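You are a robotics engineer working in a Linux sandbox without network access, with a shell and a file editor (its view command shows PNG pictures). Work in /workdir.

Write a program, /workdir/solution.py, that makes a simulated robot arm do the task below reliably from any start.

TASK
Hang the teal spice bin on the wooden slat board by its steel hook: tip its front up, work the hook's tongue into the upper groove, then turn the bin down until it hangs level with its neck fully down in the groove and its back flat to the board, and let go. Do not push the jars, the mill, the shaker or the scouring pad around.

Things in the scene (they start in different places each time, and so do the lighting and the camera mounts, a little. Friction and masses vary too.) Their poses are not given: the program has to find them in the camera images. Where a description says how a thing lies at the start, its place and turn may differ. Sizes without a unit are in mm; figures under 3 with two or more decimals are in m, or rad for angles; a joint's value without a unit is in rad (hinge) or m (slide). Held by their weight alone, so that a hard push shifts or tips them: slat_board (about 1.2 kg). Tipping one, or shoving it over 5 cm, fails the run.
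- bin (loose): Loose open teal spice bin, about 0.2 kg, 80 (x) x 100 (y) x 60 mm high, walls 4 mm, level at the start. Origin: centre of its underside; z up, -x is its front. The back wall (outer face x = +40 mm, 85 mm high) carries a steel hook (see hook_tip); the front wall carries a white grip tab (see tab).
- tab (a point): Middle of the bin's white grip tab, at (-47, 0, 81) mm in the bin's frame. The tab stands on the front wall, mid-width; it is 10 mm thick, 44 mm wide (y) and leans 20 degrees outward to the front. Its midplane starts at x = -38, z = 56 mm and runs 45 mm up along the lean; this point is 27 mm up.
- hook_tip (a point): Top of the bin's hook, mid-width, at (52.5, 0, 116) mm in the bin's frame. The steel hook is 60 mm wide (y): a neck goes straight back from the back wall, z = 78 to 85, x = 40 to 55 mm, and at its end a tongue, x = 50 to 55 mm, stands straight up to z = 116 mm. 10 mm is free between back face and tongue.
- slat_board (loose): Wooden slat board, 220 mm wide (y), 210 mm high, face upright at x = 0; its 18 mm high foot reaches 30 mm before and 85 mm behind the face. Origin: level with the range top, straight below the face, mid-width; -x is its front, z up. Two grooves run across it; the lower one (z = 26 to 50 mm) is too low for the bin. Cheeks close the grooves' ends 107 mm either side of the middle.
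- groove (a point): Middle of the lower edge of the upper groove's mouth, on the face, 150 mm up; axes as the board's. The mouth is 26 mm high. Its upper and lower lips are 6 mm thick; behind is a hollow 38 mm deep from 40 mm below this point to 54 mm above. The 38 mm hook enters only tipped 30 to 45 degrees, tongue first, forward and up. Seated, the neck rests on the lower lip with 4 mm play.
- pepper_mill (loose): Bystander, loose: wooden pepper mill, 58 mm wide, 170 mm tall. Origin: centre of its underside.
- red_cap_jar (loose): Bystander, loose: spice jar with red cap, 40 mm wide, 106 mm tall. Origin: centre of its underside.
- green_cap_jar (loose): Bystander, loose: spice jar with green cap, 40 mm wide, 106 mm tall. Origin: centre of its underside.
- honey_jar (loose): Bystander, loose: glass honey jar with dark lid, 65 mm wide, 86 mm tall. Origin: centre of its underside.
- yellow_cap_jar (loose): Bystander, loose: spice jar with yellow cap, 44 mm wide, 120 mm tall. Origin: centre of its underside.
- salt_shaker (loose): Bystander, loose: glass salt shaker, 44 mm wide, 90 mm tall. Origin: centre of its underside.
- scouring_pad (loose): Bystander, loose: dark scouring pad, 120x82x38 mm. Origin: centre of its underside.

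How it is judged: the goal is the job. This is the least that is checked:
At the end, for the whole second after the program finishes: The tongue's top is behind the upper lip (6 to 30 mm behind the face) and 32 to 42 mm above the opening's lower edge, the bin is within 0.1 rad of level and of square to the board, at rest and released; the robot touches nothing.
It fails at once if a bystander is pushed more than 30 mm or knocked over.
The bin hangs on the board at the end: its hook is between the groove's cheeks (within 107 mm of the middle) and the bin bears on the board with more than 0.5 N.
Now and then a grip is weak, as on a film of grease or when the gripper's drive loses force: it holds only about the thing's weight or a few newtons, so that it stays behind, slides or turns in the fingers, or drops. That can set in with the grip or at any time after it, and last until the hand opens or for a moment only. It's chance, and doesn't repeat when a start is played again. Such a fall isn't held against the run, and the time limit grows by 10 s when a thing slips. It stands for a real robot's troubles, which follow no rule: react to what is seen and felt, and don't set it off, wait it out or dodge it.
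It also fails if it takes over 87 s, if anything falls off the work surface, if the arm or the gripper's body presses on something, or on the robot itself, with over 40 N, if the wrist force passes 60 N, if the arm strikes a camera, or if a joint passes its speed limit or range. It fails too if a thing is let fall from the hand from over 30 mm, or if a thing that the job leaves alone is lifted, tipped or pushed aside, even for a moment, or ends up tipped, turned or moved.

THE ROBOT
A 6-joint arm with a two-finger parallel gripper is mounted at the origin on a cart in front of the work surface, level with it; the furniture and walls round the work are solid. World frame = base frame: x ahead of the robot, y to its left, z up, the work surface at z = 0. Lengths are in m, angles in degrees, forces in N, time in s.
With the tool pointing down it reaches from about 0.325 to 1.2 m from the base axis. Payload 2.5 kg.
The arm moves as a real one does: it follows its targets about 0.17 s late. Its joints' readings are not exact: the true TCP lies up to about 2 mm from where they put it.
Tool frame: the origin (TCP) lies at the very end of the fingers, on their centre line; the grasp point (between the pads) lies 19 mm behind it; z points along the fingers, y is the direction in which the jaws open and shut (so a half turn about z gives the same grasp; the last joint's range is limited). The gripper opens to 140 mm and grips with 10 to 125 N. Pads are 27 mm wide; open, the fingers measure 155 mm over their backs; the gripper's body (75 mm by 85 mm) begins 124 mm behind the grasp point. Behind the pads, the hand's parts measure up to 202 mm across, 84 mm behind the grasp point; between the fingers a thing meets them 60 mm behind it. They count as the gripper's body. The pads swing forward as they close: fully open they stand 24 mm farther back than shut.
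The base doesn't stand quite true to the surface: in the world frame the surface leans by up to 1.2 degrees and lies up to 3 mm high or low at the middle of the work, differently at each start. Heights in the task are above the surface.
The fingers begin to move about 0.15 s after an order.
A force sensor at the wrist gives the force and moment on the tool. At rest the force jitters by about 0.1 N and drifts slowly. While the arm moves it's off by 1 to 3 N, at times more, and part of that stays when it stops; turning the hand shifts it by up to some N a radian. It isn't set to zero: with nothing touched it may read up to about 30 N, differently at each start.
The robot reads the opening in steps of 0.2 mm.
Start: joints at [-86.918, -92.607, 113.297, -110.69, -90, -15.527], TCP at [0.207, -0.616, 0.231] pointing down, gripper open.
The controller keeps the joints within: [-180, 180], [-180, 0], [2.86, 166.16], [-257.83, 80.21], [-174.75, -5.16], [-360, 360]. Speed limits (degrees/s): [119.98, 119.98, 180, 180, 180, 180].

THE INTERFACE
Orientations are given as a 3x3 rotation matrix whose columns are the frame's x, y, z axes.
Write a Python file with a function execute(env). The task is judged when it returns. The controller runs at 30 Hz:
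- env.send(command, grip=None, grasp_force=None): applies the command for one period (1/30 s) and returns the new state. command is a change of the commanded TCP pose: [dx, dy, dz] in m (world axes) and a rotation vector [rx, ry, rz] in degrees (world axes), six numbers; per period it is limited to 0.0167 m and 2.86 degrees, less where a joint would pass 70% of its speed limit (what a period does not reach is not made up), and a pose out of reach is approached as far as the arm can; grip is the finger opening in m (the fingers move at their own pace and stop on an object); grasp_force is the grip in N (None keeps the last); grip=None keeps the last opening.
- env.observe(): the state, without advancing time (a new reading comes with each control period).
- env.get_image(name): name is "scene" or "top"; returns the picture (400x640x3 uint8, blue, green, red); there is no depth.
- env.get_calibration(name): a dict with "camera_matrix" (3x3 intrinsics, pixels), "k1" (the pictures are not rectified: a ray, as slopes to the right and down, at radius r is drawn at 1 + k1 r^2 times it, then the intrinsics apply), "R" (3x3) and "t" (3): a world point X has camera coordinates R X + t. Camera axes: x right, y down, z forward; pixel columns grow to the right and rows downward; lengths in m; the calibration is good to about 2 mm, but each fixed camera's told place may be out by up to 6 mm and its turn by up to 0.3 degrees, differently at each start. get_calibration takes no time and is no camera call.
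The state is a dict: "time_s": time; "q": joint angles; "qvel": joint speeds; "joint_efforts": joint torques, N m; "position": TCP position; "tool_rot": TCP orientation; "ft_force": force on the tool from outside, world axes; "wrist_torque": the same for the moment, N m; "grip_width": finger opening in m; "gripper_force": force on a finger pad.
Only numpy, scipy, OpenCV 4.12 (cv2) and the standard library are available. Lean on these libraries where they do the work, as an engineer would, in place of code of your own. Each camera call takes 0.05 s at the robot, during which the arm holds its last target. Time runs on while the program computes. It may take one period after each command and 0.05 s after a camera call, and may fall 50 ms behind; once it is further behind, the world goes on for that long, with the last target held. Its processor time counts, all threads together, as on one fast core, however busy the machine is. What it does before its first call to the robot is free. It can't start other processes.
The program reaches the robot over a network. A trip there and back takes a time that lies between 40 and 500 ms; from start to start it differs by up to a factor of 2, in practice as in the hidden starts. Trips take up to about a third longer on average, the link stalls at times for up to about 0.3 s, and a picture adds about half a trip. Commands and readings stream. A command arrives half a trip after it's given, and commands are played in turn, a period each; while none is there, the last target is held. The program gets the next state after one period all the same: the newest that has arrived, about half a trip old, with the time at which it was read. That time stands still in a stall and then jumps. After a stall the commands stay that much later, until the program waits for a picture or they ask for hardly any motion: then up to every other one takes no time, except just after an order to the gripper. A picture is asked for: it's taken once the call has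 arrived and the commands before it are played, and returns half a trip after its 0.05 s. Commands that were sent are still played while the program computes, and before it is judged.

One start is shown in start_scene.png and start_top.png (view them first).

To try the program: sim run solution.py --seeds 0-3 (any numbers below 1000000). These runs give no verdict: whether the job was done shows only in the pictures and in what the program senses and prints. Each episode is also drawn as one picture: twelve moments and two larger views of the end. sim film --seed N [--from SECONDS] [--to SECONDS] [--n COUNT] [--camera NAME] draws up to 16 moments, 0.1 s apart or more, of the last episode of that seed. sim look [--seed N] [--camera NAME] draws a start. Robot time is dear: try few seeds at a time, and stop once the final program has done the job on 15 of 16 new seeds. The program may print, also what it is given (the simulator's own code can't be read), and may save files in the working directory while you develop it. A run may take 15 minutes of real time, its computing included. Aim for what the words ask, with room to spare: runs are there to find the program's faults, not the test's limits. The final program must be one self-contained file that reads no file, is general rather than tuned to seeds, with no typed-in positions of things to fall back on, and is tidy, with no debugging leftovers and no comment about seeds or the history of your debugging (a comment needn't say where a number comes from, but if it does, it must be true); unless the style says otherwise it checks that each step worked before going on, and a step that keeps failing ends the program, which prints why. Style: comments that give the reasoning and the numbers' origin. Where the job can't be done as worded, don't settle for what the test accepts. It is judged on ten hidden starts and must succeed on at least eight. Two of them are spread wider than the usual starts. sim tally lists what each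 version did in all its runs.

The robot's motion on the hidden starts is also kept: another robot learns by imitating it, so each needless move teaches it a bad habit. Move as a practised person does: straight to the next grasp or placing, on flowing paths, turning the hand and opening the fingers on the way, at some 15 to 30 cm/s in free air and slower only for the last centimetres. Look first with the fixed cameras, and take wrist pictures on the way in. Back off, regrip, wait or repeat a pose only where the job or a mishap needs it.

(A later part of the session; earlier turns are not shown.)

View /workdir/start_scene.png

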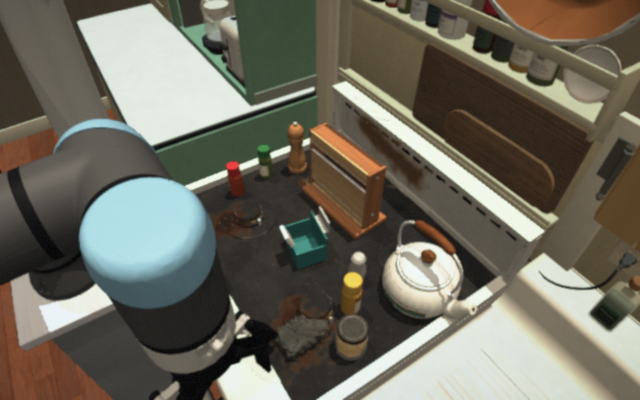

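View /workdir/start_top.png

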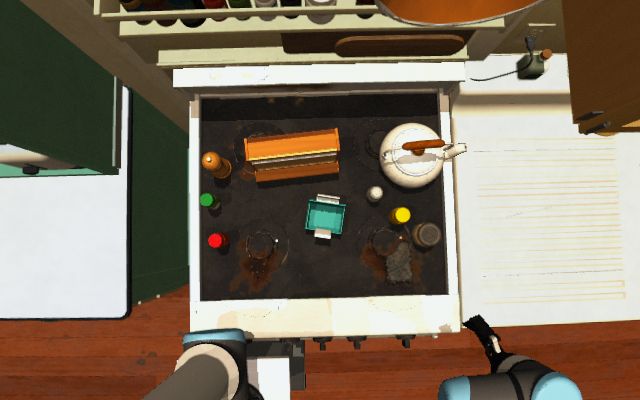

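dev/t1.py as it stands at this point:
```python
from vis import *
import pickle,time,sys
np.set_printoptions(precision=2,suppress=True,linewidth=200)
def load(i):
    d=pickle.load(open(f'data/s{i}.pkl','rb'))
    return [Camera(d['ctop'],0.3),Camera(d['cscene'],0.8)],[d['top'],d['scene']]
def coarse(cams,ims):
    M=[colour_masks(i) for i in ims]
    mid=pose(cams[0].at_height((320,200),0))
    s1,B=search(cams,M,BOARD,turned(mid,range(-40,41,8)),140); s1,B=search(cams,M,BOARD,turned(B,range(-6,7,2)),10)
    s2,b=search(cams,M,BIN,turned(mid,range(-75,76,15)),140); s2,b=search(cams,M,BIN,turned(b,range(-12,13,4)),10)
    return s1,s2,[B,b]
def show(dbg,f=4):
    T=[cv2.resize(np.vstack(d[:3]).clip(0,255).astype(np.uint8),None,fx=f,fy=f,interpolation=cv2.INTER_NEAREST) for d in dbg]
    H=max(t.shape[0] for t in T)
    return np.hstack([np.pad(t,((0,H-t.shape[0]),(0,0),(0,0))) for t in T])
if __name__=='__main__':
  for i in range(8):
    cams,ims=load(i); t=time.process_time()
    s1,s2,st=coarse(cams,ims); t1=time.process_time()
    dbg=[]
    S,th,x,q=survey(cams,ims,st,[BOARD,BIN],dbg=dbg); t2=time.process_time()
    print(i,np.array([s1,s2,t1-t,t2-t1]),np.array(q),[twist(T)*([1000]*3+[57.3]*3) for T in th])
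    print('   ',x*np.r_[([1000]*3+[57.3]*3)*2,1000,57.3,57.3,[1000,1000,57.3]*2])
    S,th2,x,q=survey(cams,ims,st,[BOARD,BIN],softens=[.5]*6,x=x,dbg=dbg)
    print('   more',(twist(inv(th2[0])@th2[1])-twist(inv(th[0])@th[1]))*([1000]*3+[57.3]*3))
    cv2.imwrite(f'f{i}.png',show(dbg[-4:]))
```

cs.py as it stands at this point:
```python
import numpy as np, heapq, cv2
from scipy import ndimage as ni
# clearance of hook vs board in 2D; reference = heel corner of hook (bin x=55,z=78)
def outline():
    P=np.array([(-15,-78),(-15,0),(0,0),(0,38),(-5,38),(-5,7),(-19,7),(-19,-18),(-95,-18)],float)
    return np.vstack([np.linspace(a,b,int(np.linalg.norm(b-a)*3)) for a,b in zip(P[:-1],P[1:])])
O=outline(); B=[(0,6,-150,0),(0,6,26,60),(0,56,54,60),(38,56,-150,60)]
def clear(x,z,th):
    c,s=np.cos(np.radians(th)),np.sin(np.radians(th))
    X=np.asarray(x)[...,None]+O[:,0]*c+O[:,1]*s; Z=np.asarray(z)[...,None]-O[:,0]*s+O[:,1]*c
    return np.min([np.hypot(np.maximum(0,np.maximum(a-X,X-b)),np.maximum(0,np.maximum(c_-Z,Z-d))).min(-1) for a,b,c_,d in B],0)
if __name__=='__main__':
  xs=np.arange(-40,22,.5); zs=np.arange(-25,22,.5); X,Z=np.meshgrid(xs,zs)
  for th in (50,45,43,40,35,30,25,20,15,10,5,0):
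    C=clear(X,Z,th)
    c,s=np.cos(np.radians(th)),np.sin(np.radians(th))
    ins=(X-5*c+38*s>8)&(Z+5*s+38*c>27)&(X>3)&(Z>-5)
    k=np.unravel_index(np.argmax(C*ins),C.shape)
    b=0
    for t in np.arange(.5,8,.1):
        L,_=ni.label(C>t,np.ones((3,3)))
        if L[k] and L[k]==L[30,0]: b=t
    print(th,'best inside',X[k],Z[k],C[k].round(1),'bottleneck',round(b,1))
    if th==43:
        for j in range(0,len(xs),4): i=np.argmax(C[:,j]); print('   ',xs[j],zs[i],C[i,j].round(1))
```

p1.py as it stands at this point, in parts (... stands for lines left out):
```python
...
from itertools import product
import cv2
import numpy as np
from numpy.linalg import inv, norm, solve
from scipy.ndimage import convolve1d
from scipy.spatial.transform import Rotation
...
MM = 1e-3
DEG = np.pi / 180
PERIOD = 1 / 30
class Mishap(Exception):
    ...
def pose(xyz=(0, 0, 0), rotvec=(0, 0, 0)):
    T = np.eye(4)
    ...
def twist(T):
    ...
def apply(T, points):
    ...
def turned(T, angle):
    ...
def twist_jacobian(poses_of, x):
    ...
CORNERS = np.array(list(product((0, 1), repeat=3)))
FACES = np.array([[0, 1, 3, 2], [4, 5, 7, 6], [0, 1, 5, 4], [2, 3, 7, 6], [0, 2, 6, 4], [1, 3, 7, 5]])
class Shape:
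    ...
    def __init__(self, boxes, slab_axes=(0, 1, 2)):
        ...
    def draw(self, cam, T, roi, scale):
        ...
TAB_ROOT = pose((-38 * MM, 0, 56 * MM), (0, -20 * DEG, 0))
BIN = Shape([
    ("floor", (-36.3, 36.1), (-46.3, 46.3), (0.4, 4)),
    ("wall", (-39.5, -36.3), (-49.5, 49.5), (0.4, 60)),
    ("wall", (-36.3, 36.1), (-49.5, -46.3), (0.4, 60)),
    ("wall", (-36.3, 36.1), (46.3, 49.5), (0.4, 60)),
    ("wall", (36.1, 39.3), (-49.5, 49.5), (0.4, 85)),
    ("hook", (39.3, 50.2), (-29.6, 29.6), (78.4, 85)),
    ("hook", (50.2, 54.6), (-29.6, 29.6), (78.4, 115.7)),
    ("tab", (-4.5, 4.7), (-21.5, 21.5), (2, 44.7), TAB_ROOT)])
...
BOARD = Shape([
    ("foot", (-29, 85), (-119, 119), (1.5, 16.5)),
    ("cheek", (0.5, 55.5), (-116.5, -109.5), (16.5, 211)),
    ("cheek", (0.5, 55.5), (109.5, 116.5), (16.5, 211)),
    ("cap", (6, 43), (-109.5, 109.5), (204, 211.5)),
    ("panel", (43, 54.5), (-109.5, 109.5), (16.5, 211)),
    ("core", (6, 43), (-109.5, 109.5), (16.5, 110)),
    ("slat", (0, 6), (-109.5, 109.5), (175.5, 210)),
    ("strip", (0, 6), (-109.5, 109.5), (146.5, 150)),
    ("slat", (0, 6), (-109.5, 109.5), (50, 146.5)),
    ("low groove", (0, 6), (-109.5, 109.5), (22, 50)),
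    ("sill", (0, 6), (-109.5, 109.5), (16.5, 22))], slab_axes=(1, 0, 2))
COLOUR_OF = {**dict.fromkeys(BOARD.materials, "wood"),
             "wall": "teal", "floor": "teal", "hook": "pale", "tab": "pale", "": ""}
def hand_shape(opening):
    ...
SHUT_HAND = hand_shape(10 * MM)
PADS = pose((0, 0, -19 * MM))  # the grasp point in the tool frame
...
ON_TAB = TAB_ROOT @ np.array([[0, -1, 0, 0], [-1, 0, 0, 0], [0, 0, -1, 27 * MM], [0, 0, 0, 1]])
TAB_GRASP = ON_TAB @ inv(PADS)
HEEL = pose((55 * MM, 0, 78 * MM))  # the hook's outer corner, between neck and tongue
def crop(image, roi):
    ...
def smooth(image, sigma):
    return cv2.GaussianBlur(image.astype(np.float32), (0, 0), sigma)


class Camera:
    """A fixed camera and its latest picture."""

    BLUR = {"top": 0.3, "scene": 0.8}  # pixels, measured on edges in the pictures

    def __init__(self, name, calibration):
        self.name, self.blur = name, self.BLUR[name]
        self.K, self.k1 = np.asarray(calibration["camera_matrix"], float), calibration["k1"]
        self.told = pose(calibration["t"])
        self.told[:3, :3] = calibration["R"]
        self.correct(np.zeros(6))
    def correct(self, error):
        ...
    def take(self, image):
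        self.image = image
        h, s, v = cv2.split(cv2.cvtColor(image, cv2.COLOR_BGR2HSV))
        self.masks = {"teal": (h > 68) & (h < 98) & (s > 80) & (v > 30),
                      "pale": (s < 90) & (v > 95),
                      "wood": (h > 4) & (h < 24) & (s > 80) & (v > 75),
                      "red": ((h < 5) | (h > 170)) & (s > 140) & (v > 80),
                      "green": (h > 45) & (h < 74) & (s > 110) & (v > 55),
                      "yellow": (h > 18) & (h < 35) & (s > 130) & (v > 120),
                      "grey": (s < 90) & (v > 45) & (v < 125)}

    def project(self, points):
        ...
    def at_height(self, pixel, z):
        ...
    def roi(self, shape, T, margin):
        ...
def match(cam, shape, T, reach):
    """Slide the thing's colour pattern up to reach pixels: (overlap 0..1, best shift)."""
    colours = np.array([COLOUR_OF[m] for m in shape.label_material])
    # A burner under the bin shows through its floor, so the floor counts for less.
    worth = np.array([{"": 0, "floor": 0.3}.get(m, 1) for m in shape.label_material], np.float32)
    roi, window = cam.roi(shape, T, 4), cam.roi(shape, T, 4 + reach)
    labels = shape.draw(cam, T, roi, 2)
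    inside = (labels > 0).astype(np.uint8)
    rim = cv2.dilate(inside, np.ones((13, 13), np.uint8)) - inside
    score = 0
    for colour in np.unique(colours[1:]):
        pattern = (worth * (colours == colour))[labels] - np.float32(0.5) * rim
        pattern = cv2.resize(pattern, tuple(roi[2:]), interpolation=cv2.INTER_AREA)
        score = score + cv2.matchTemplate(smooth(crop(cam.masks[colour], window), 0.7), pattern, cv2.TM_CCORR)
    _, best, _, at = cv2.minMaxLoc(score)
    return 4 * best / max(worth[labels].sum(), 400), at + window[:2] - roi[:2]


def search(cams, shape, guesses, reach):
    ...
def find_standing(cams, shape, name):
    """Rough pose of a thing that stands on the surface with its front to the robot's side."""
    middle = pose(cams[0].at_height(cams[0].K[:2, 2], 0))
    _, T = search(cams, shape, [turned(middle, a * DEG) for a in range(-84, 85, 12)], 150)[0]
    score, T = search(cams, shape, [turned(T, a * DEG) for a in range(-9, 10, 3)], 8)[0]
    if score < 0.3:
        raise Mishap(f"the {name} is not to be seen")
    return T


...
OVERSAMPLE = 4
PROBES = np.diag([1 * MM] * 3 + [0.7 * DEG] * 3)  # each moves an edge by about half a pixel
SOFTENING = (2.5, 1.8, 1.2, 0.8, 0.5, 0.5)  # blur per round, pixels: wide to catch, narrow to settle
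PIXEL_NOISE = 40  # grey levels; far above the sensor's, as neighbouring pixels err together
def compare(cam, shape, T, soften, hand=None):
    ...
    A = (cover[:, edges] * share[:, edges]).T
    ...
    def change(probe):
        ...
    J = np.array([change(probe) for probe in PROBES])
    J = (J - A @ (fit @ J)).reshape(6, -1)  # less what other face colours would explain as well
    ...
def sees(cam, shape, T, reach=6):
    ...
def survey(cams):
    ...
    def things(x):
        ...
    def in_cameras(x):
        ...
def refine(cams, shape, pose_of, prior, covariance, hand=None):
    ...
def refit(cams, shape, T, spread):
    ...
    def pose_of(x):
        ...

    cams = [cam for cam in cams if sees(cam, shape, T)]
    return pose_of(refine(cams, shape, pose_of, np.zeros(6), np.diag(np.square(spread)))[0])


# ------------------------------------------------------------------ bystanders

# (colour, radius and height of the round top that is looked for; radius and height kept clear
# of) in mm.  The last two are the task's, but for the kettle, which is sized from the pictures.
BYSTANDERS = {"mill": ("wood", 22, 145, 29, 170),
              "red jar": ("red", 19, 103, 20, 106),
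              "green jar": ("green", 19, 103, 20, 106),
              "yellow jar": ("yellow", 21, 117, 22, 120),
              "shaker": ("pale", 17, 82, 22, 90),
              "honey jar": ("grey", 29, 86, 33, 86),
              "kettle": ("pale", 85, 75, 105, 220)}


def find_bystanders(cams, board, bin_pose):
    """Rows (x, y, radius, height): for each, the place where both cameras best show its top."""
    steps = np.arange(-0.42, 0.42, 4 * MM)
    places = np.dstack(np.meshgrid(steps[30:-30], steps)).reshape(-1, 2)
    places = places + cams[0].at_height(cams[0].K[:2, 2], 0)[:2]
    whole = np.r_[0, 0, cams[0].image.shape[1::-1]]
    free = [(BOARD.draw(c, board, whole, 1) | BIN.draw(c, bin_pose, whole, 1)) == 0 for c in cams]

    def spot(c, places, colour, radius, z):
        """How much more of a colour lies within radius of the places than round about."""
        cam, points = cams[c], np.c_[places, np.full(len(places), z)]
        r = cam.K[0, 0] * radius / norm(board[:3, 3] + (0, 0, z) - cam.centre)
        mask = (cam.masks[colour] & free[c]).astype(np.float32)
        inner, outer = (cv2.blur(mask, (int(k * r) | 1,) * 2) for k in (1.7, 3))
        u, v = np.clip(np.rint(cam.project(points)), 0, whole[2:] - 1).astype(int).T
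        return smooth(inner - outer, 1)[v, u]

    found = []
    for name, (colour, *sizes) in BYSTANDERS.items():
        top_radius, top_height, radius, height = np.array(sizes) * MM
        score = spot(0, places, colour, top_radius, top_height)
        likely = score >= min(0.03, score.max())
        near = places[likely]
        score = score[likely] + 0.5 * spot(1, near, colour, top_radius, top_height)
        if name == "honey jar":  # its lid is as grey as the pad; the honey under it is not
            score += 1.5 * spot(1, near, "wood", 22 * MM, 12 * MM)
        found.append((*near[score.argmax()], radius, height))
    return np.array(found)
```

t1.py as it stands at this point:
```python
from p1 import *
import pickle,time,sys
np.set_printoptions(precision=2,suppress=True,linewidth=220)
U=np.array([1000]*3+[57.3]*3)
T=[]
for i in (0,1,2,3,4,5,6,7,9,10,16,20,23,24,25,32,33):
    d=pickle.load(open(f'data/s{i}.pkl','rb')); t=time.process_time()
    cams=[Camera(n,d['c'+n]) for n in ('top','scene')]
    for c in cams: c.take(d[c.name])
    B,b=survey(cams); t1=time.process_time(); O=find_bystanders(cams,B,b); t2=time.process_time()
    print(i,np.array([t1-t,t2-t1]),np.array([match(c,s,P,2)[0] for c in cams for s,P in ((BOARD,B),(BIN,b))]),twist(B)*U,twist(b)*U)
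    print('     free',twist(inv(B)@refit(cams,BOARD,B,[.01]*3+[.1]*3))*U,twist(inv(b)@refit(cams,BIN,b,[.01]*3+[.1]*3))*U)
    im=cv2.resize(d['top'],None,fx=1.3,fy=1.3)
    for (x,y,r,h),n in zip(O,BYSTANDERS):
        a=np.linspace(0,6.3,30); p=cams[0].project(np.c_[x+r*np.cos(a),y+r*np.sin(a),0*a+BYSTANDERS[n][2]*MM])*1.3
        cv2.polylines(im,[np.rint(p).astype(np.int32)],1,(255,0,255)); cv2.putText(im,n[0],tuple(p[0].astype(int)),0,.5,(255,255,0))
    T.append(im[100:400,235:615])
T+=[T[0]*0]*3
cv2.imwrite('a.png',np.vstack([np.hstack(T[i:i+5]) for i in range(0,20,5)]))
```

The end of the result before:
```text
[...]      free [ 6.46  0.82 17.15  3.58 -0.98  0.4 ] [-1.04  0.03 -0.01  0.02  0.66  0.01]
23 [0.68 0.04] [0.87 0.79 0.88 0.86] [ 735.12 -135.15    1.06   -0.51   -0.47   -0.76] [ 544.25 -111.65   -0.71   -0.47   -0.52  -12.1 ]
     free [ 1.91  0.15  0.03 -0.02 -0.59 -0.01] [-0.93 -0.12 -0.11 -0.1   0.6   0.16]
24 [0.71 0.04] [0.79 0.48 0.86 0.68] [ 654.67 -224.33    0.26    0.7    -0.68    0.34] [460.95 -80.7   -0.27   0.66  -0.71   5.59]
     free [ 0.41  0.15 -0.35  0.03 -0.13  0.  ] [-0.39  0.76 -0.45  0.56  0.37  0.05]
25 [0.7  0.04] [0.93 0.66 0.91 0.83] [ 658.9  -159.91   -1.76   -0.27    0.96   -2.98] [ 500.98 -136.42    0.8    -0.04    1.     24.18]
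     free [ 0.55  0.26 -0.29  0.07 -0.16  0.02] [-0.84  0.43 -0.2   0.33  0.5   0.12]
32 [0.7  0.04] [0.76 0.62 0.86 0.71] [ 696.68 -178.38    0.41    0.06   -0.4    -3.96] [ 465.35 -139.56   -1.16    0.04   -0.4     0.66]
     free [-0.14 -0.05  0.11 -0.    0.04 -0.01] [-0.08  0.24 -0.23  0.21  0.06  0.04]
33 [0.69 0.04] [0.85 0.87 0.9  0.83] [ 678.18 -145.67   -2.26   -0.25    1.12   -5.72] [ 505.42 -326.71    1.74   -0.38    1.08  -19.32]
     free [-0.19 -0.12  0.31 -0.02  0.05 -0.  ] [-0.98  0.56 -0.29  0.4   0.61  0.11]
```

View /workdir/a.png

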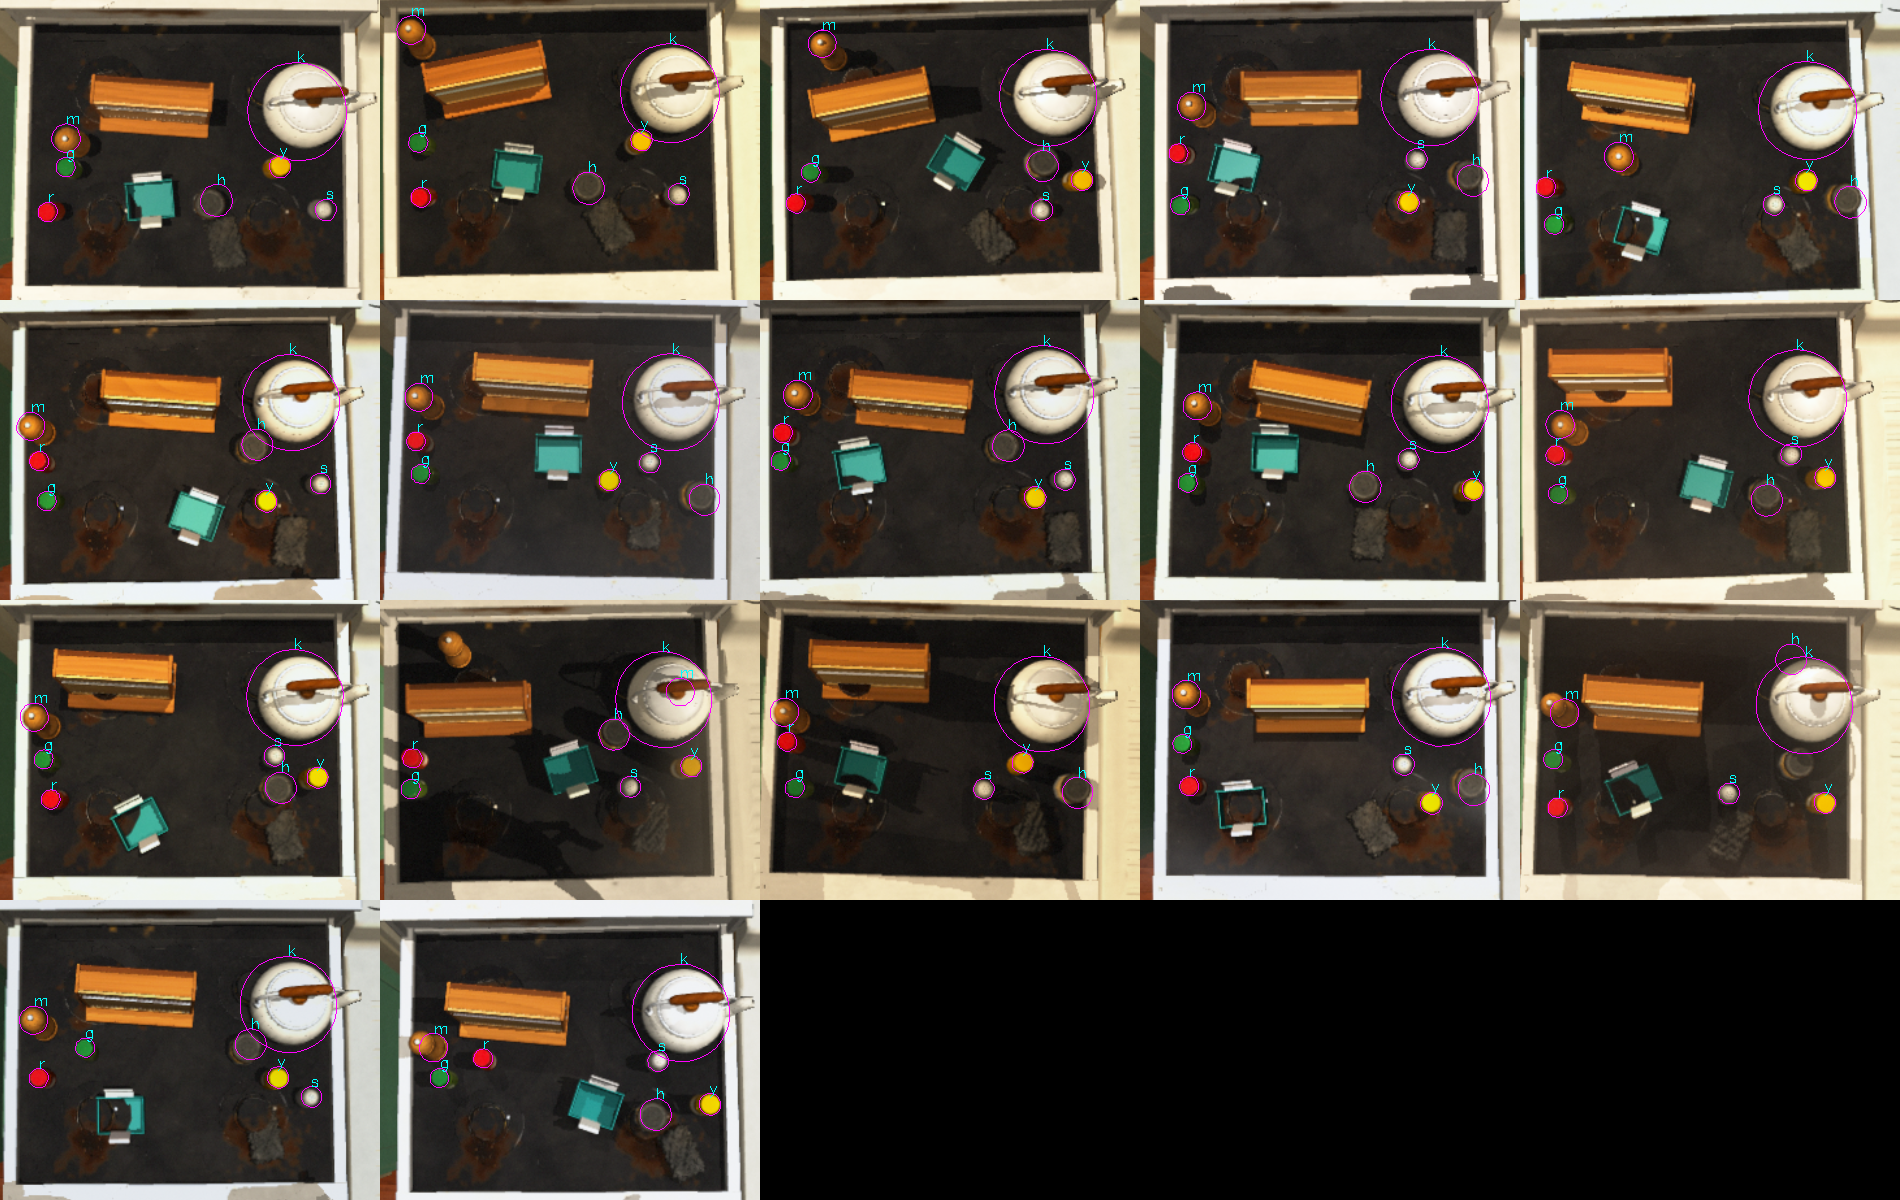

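```bash
cd /workdir; python3 - <<'E'
s=open('p1.py').read()
s=s.replace('''    BLUR = {"top": 0.3, "scene": 0.8}  # pixels, measured on edges in the pictures
''','''    BLUR = {"top": 0.3, "scene": 0.8}  # pixels, measured on edges in the pictures
    WOOD_SATURATION = {"top": 150, "scene": 65}  # the top camera's colours are much stronger
''')
s=s.replace('''        h, s, v = cv2.split(cv2.cvtColor(image, cv2.COLOR_BGR2HSV))
''','''        # The brightest tenth of either view is white enamel and worktop: it gives the light's tint.
        white = np.percentile(image[::4, ::4], 90, axis=(0, 1))
        balanced = cv2.transform(image, np.diag(white.max() / white))
        h, s, v = cv2.split(cv2.cvtColor(balanced, cv2.COLOR_BGR2HSV))
''')
s=s.replace('(h < 24) & (s > 80) & (v > 75)','(h < 24) & (s > self.WOOD_SATURATION[self.name]) & (v > 70)')
s=s.replace('(h > 68) & (h < 98)','(h > 74) & (h < 98)')
s=s.replace("- np.float32(0.5) * rim","- rim")
s=s.replace("range(-84, 85, 12)], 150)","range(-84, 85, 12)], 120)")
s=s.replace('''        likely = score >= min(0.03, score.max())
        near = places[likely]
        score = score[likely] + 0.5 * spot(1, near, colour, top_radius, top_height)
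        if name == "honey jar":  # its lid is as grey as the pad; the honey under it is not
            score += 1.5 * spot(1, near, "wood", 22 * MM, 12 * MM)
        found.append((*near[score.argmax()], radius, height))
''','''        score += 0.5 * spot(1, places, colour, top_radius, top_height)
        if name == "honey jar":  # its lid is as grey as the pad; the honey under it is not
            score += 1.5 * spot(1, places, "wood", 22 * MM, 12 * MM)
        place = places[score.argmax()]
        found.append((*place, radius, height))
        places = places[norm(places - place, axis=1) > radius + 15 * MM]
''')
a=s.index('BYSTANDERS = {'); b=s.index('def find_bystanders')
s=s[:a]+'''BYSTANDERS = {"kettle": ("pale", 85, 75, 100, 220),
              "red jar": ("red", 19, 103, 20, 106),
              "green jar": ("green", 19, 103, 20, 106),
              "yellow jar": ("yellow", 21, 117, 22, 120),
              "mill": ("wood", 26, 115, 29, 170),
              "shaker": ("pale", 17, 82, 22, 90),
              "honey jar": ("grey", 29, 86, 33, 86)}


'''+s[b:]
s=s.replace("steps = np.arange(-0.42, 0.42, 4 * MM)\n    places = np.dstack(np.meshgrid(steps[30:-30], steps))","steps = np.arange(-0.42, 0.42, 4 * MM)\n    places = np.dstack(np.meshgrid(steps[abs(steps) < 0.3], steps))")
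open('p1.py','w').write(s)
t=open('t1.py').read()
t=t.replace("    im=cv2.resize","    import p1; S=p1.SOFTENING; p1.SOFTENING=S+(.5,)*6; [c.correct(np.zeros(6)) for c in cams]; B2,b2=survey(cams); p1.SOFTENING=S; print('     conv',(twist(B2)-twist(B))*U,(twist(b2)-twist(b))*U)\n    im=cv2.resize")
open('t1.py','w').write(t)
E
OPENBLAS_NUM_THREADS=1 python3 t1.py
```

View /workdir/a.png

```text
0 [0.75 0.08] [0.76 0.78 0.89 0.81] [ 678.59 -191.19   -0.4     0.68    0.43   -3.94] [ 503.32 -184.6     0.92    0.72    0.37    5.32]
     free [-0.06  0.05  0.17  0.04 -0.01  0.02] [-0.01 -1.35 -0.45 -1.07  0.08  0.07]
     conv [-0.63 -0.86 -0.25 -0.06  0.16 -0.04] [-0.33 -0.8   0.25 -0.05  0.17 -0.02]
1 [0.71 0.09] [0.86 0.8  0.88 0.87] [ 709.4  -129.9    -0.65    0.28    0.47   10.33] [ 539.13 -176.86    0.62    0.2     0.51   -8.4 ]
     free [ 2.05  0.29  0.1   0.12 -0.62  0.05] [-2.51 -0.05  0.28  0.08  1.51  0.38]
     conv [ 0.14  0.37 -0.1  -0.02  0.03 -0.01] [ 0.24  0.36 -0.01 -0.02  0.02 -0.06]
2 [0.75 0.08] [0.81 0.83 0.88 0.86] [ 674.28 -125.12    2.52    1.13   -1.29    9.75] [ 565.21 -288.02   -3.24    1.54   -0.8   -32.87]
     free [ 0.89  0.22 -0.48  0.04 -0.27  0.04] [-1.41 -0.94  0.1  -0.76  0.96  0.19]
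     conv [-0.5  -0.04 -0.17  0.01  0.19  0.05] [-0.1  -0.09  0.22 -0.06  0.19  0.04]
3 [0.7  0.06] [0.72 0.81 0.89 0.81] [ 679.77 -222.74    0.58    0.12   -1.06   -0.12] [555.24 -71.47  -1.41   0.25  -1.03 -15.08]
     free [ 0.16  0.08 -0.02  0.03 -0.04  0.02] [-0.12 -0.12  0.12 -0.09  0.07 -0.04]
     conv [-0.09 -0.12  0.04  0.01  0.01  0.02] [-0.09 -0.14  0.07  0.    0.01  0.  ]
4 [0.67 0.06] [0.81 0.6  0.9  0.63] [ 706.93 -135.66   -1.76   -0.28    0.96   -9.64] [ 452.13 -143.88    2.64   -0.35    0.94  -17.69]
     free [-0.39 -0.17  0.51 -0.    0.08 -0.01] [ 0.37  0.18 -0.46  0.03 -0.26 -0.04]
     conv [ 0.08  0.07 -0.04  0.01  0.01 -0.01] [0.18 0.14 0.01 0.01 0.01 0.01]
5 [0.77 0.06] [0.81 0.82 0.9  0.87] [ 684.73 -226.31    0.5     0.97    0.11   -4.89] [ 460.13 -297.79   -0.44    0.95    0.24  -20.28]
     free [-0.25 -0.48  0.35 -0.1   0.02 -0.02] [ 0.03  0.28 -0.08  0.21  0.01 -0.02]
     conv [-0.15 -0.08 -0.11 -0.01  0.04 -0.01] [-0.07 -0.09  0.06 -0.02  0.04 -0.01]
6 [0.71 0.06] [0.8  0.83 0.9  0.74] [ 706.7  -211.28   -0.51   -0.01    0.99   -2.76] [ 582.61 -265.46    1.63    0.01    0.99   -0.5 ]
     free [ 0.4   0.05  0.19  0.03 -0.14  0.  ] [-1.97  0.52 -0.58  0.37  1.36  0.27]
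     conv [ 0.6   0.56  0.12  0.09 -0.13  0.04] [ 0.44  0.48 -0.24  0.08 -0.13 -0.08]
7 [0.72 0.06] [0.81 0.78 0.9  0.78] [ 665.11 -222.31   -0.26    1.     -0.38   -6.25] [ 553.4  -113.87    0.75    0.94   -0.51    9.31]
     free [ 0.19  0.4   0.21  0.16 -0.06  0.04] [-0.23 -0.08 -0.36 -0.15  0.26  0.07]
     conv [-0.07 -0.07  0.02  0.01  0.01  0.  ] [-0.1  -0.16  0.06  0.01  0.01 -0.06]
9 [0.74 0.07] [0.86 0.81 0.91 0.83] [ 686.27 -218.43   -0.73   -0.38    0.88   -9.76] [ 591.79 -144.74    0.37   -0.32    0.9    -1.55]
     free [ 0.14  0.02 -0.25 -0.01 -0.03  0.01] [-1.36 -0.33 -0.54 -0.35  1.    0.14]
     conv [-0.17 -0.61  0.   -0.03  0.01  0.02] [ 0.05 -0.55 -0.02 -0.03  0.01 -0.06]
10 [0.73 0.06] [0.76 0.8  0.85 0.86] [ 734.29 -102.93    0.26    0.56    0.61   -1.17] [ 521.89 -292.97    0.65    0.47    0.68  -16.05]
     free [ 0.17 -0.   -0.08 -0.01 -0.06 -0.02] [-0.47 -0.16 -0.04 -0.15  0.31 -0.02]
     conv [-0.86 -0.67 -0.28 -0.02  0.18  0.01] [-0.56 -0.76  0.46 -0.05  0.18 -0.06]
16 [0.72 0.06] [0.82 0.73 0.89 0.78] [ 717.66 -123.     -0.93   -0.6     0.39   -3.51] [ 435.04 -168.88    1.56   -0.48    0.54   27.18]
     free [ 0.11  0.19  0.1   0.08 -0.05  0.03] [-1.32  0.17 -0.07  0.13  0.89  0.2 ]
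     conv [ 0.21  0.29 -0.1   0.08  0.02  0.05] [ 0.26  0.07 -0.06  0.08  0.   -0.07]
20 [0.77 0.07] [0.73 0.8  0.85 0.89] [666.27 -99.14  -0.87  -0.72  -0.46   0.59] [ 553.38 -302.84    0.78   -0.79   -0.36   16.86]
     free [-0.02 -0.11  0.09 -0.05 -0.   -0.01] [ 0.31  0.13 -0.21  0.11 -0.16 -0.04]
     conv [ 0.04  0.07  0.04  0.03 -0.01  0.  ] [-0.02  0.09 -0.08  0.03 -0.01  0.02]
23 [0.72 0.06] [0.71 0.77 0.82 0.85] [ 734.44 -136.02    0.92   -0.55   -0.35   -0.78] [ 543.81 -112.63   -0.47   -0.52   -0.41  -12.01]
     free [ 1.8   0.27 -0.26  0.01 -0.55  0.01] [-0.92 -0.26 -0.15 -0.18  0.55  0.05]
     conv [-0.08 -0.   -0.19 -0.02  0.08 -0.02] [ 0.07 -0.    0.08 -0.03  0.08 -0.  ]
24 [0.93 0.07] [0.73 0.45 0.9  0.65] [ 654.67 -224.33    0.26    0.7    -0.68    0.34] [460.95 -80.7   -0.27   0.66  -0.71   5.59]
     free [ 0.41  0.15 -0.35  0.03 -0.13  0.  ] [-0.39  0.76 -0.45  0.56  0.37  0.05]
     conv [ 0.24  0.37 -0.19 -0.04  0.06 -0.08] [ 0.36  0.66 -0.1  -0.04  0.06 -0.06]
25 [0.74 0.06] [0.81 0.64 0.9  0.83] [ 658.73 -160.07   -1.71   -0.28    0.98   -2.99] [ 500.91 -136.62    0.91   -0.04    1.03   24.18]
     free [ 0.52  0.2  -0.26  0.05 -0.16  0.02] [-0.7   1.1  -0.56  0.77  0.55  0.18]
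     conv [-0.04 -0.16 -0.11 -0.06  0.04 -0.01] [ 0.04 -0.02 -0.01 -0.05  0.06 -0.01]
32 [0.67 0.06] [0.71 0.57 0.9  0.69] [ 696.68 -178.38    0.41    0.06   -0.4    -3.96] [ 465.35 -139.56   -1.16    0.04   -0.4     0.66]
     free [-0.14 -0.05  0.11 -0.    0.04 -0.01] [-0.08  0.24 -0.23  0.21  0.06  0.04]
     conv [-0.3  -0.45 -0.15 -0.01  0.06 -0.03] [-0.21 -0.55  0.09 -0.01  0.06  0.14]
33 [0.67 0.06] [0.78 0.82 0.91 0.82] [ 678.08 -145.73   -2.26   -0.24    1.14   -5.71] [ 505.33 -326.75    1.78   -0.38    1.11  -19.3 ]
     free [-0.06 -0.16  0.26 -0.06  0.   -0.02] [-0.96  0.47 -0.26  0.34  0.58  0.1 ]
     conv [-0.09 -0.1  -0.07 -0.02  0.02 -0.01] [-0.08 -0.13  0.06 -0.02  0.02 -0.04]
```

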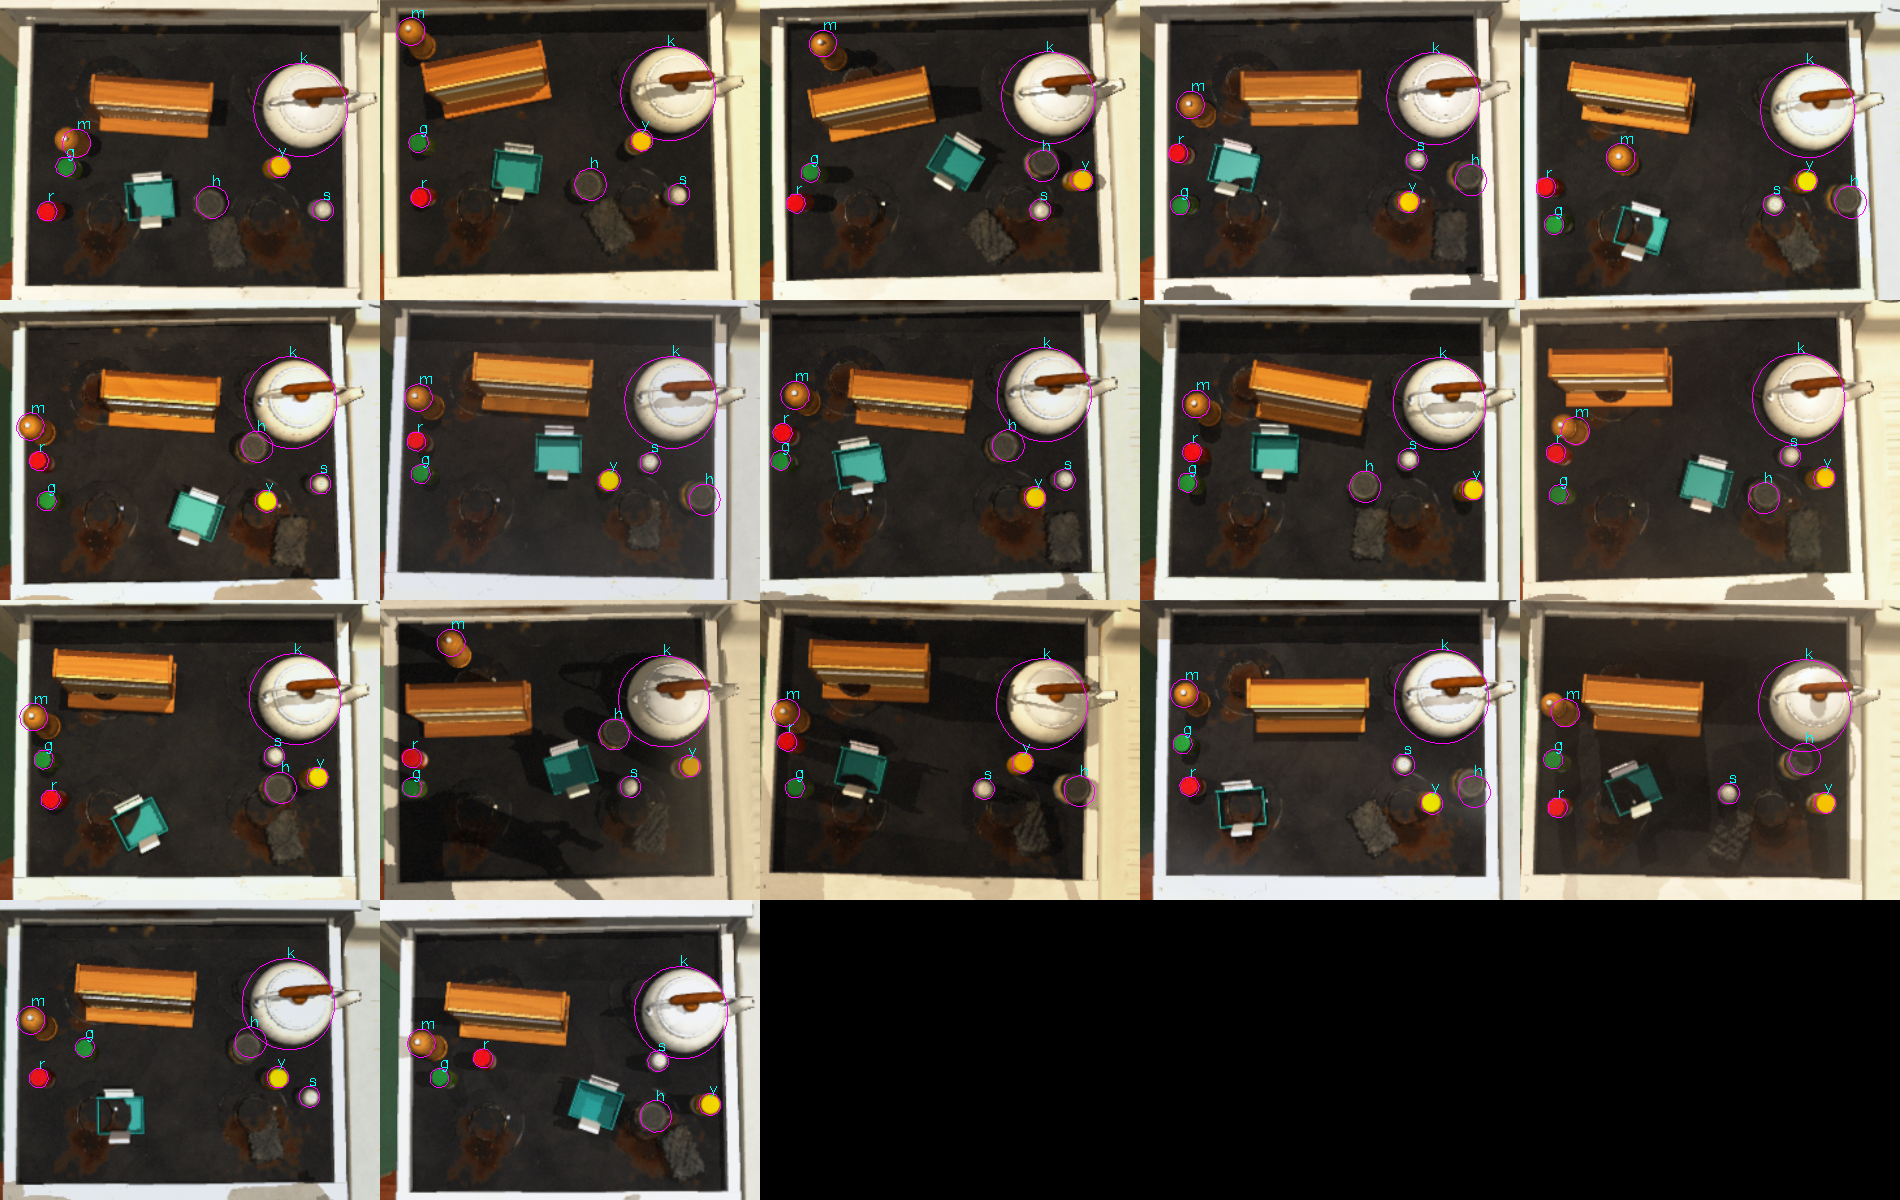

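```bash
cd /workdir; python3 - <<'E'
s=open('p1.py').read()
s=s.replace('{"top": 150, "scene": 65}','{"top": 125, "scene": 65}')
a=s.index('# (colour, radius and height of the round top'); b=s.index('def find_bystanders')
s=s[:a]+'''# Radius and height in mm (the task's; the kettle is sized from the pictures), then the round
# patches that give each away: (colour, radius, height, weight in the top and scene picture).
BYSTANDERS = {
    "kettle": (100, 220, [("pale", 85, 75, 1, 0.5)]),
    "red jar": (20, 106, [("red", 19, 103, 1, 0.5)]),
    "green jar": (20, 106, [("green", 19, 103, 1, 0.5)]),
    "yellow jar": (22, 120, [("yellow", 21, 117, 1, 0.5)]),
    "mill": (29, 170, [("wood", 23, 140, 1, 0.5), ("wood", 28, 20, 1, 0.5)]),
    "shaker": (22, 90, [("pale", 17, 82, 1, 0.5)]),
    "honey jar": (33, 86, [("grey", 29, 86, 1, 0.5), ("wood", 22, 12, 0, 1.5)])}


'''+s[b:]
a=s.index('    for name, (colour, *sizes)'); b=s.index('    return np.array(found)')
s=s[:a]+'''    for radius, height, patches in BYSTANDERS.values():
        score = sum(weights[c] * spot(c, places, colour, r * MM, z * MM)
                    for colour, r, z, *weights in patches for c in (0, 1))
        place = places[score.argmax()]
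        found.append((*place, radius * MM, height * MM))
        places = places[norm(places - place, axis=1) > (radius + 15) * MM]
'''+s[b:]
s=s.replace("best show its top.","best show it.")
open('p1.py','w').write(s)
t=open('t1.py').read()
t='\n'.join(l for l in t.split('\n') if "'     free'" not in l and 'conv' not in l).replace("BYSTANDERS[n][2]*MM","BYSTANDERS[n][2][0][2]*MM")
open('t1.py','w').write(t)
E
OPENBLAS_NUM_THREADS=1 python3 t1.py
cat > t4.py <<'E'
from cs import *
W=np.array([(-50,-14,43),(-22,-13,43),(-14,-9,43),(-2,4,43),(3,6,40),(8,6,32),(11,6,23),(12.3,6,12),(13,5,2),(13.5,2,0),(13.8,0.5,0)])
for a,b in zip(W[:-1],W[1:]): print(a,[round(float(clear(*(a+(b-a)*t))),1) for t in np.linspace(0,1,6)])
from p1 import *
import pickle
d=pickle.load(open('data/s5.pkl','rb')); cams=[Camera(n,d['c'+n]) for n in ('top','scene')]
# lines along y through the wall fittings' front edges in the top view, drawn in the scene view at trial heights
im=cv2.resize(d['scene'],None,fx=2,fy=2); tp=cv2.resize(d['top'],None,fx=2,fy=2)
for x in (.85,.9,.95):
  for z in (.5,.6):
    P=np.c_[np.full(9,x),np.linspace(0,-.5,9),np.full(9,z)]
    for c,I in zip(cams,(tp,im)):
        p=np.rint(c.project(P)*2).astype(np.int32); cv2.polylines(I,[p],0,(255,0,255) if z==.5 else (255,255,0)); cv2.putText(I,f'{x},{z}',tuple(p[6]),0,.45,(0,0,255))
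cv2.imwrite('b.png',np.vstack([tp[:400],im[:600]]))
E
python3 t4.py
```

View /workdir/a.png

View /workdir/b.png

```text
0 [0.94 0.13] [0.88 0.78 0.89 0.81] [ 678.59 -191.19   -0.4     0.68    0.43   -3.94] [ 503.32 -184.6     0.92    0.72    0.37    5.32]
1 [0.94 0.13] [0.9  0.8  0.88 0.87] [ 709.4  -129.9    -0.65    0.28    0.47   10.33] [ 539.13 -176.86    0.62    0.2     0.51   -8.4 ]
2 [0.92 0.09] [0.87 0.83 0.88 0.86] [ 674.01 -125.23    2.55    1.12   -1.27    9.74] [ 565.03 -288.13   -3.16    1.53   -0.79  -32.82]
3 [0.92 0.09] [0.84 0.81 0.89 0.81] [ 679.77 -222.74    0.58    0.12   -1.06   -0.12] [555.24 -71.47  -1.41   0.25  -1.03 -15.08]
4 [0.92 0.09] [0.83 0.6  0.9  0.63] [ 706.93 -135.66   -1.76   -0.28    0.96   -9.64] [ 452.13 -143.88    2.64   -0.35    0.94  -17.69]
5 [0.82 0.07] [0.83 0.82 0.9  0.87] [ 684.73 -226.31    0.5     0.97    0.11   -4.89] [ 460.13 -297.79   -0.44    0.95    0.24  -20.28]
6 [0.67 0.07] [0.88 0.83 0.9  0.74] [ 706.59 -211.37   -0.52   -0.03    0.99   -2.77] [ 582.47 -265.49    1.63   -0.01    0.99   -0.54]
7 [0.68 0.07] [0.87 0.78 0.9  0.78] [ 665.11 -222.31   -0.26    1.     -0.38   -6.25] [ 553.4  -113.87    0.75    0.94   -0.51    9.31]
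9 [0.67 0.07] [0.88 0.81 0.91 0.83] [ 686.27 -218.43   -0.73   -0.38    0.88   -9.76] [ 591.79 -144.74    0.37   -0.32    0.9    -1.55]
10 [0.72 0.07] [0.85 0.8  0.85 0.86] [ 734.29 -102.93    0.26    0.56    0.61   -1.17] [ 521.89 -292.97    0.65    0.47    0.68  -16.05]
16 [0.67 0.07] [0.84 0.73 0.89 0.78] [ 717.66 -123.     -0.93   -0.6     0.39   -3.51] [ 435.04 -168.88    1.56   -0.48    0.54   27.18]
20 [0.68 0.07] [0.87 0.8  0.85 0.89] [666.27 -99.14  -0.87  -0.72  -0.46   0.59] [ 553.38 -302.84    0.78   -0.79   -0.36   16.86]
23 [0.68 0.07] [0.82 0.77 0.82 0.85] [ 734.44 -136.02    0.92   -0.55   -0.35   -0.78] [ 543.81 -112.63   -0.47   -0.52   -0.41  -12.01]
24 [0.7  0.07] [0.77 0.45 0.9  0.65] [ 654.67 -224.33    0.26    0.7    -0.68    0.34] [460.95 -80.7   -0.27   0.66  -0.71   5.59]
25 [0.66 0.07] [0.88 0.64 0.9  0.83] [ 658.73 -160.07   -1.71   -0.28    0.98   -2.99] [ 500.91 -136.62    0.91   -0.04    1.03   24.18]
32 [0.68 0.07] [0.74 0.57 0.9  0.69] [ 696.68 -178.38    0.41    0.06   -0.4    -3.96] [ 465.35 -139.56   -1.16    0.04   -0.4     0.66]
33 [0.99 0.1 ] [0.85 0.82 0.91 0.82] [ 678.08 -145.73   -2.26   -0.24    1.14   -5.71] [ 505.33 -326.75    1.78   -0.38    1.11  -19.3 ]
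[-50. -14.  43.] [27.0, 22.0, 17.5, 13.5, 9.6, 7.2]
[-22. -13.  43.] [7.2, 6.6, 6.0, 5.4, 4.6, 4.1]
[-14.  -9.  43.] [4.1, 4.1, 4.1, 4.2, 4.2, 4.2]
[-2.  4. 43.] [4.2, 4.4, 4.7, 4.9, 5.2, 5.6]
[ 3.  6. 40.] [5.6, 5.9, 6.0, 5.9, 5.8, 5.7]
[ 8.  6. 32.] [5.7, 6.0, 6.2, 6.5, 6.8, 7.1]
[11.  6. 23.] [7.1, 6.6, 6.0, 5.4, 4.8, 4.2]
[12.3  6.  12. ] [4.2, 3.8, 3.3, 2.9, 2.5, 2.2]
[13.  5.  2.] [2.2, 2.0, 1.9, 1.7, 1.6, 1.5]
[13.5  2.   0. ] [1.5, 1.4, 1.4, 1.1, 0.8, 0.5]
```

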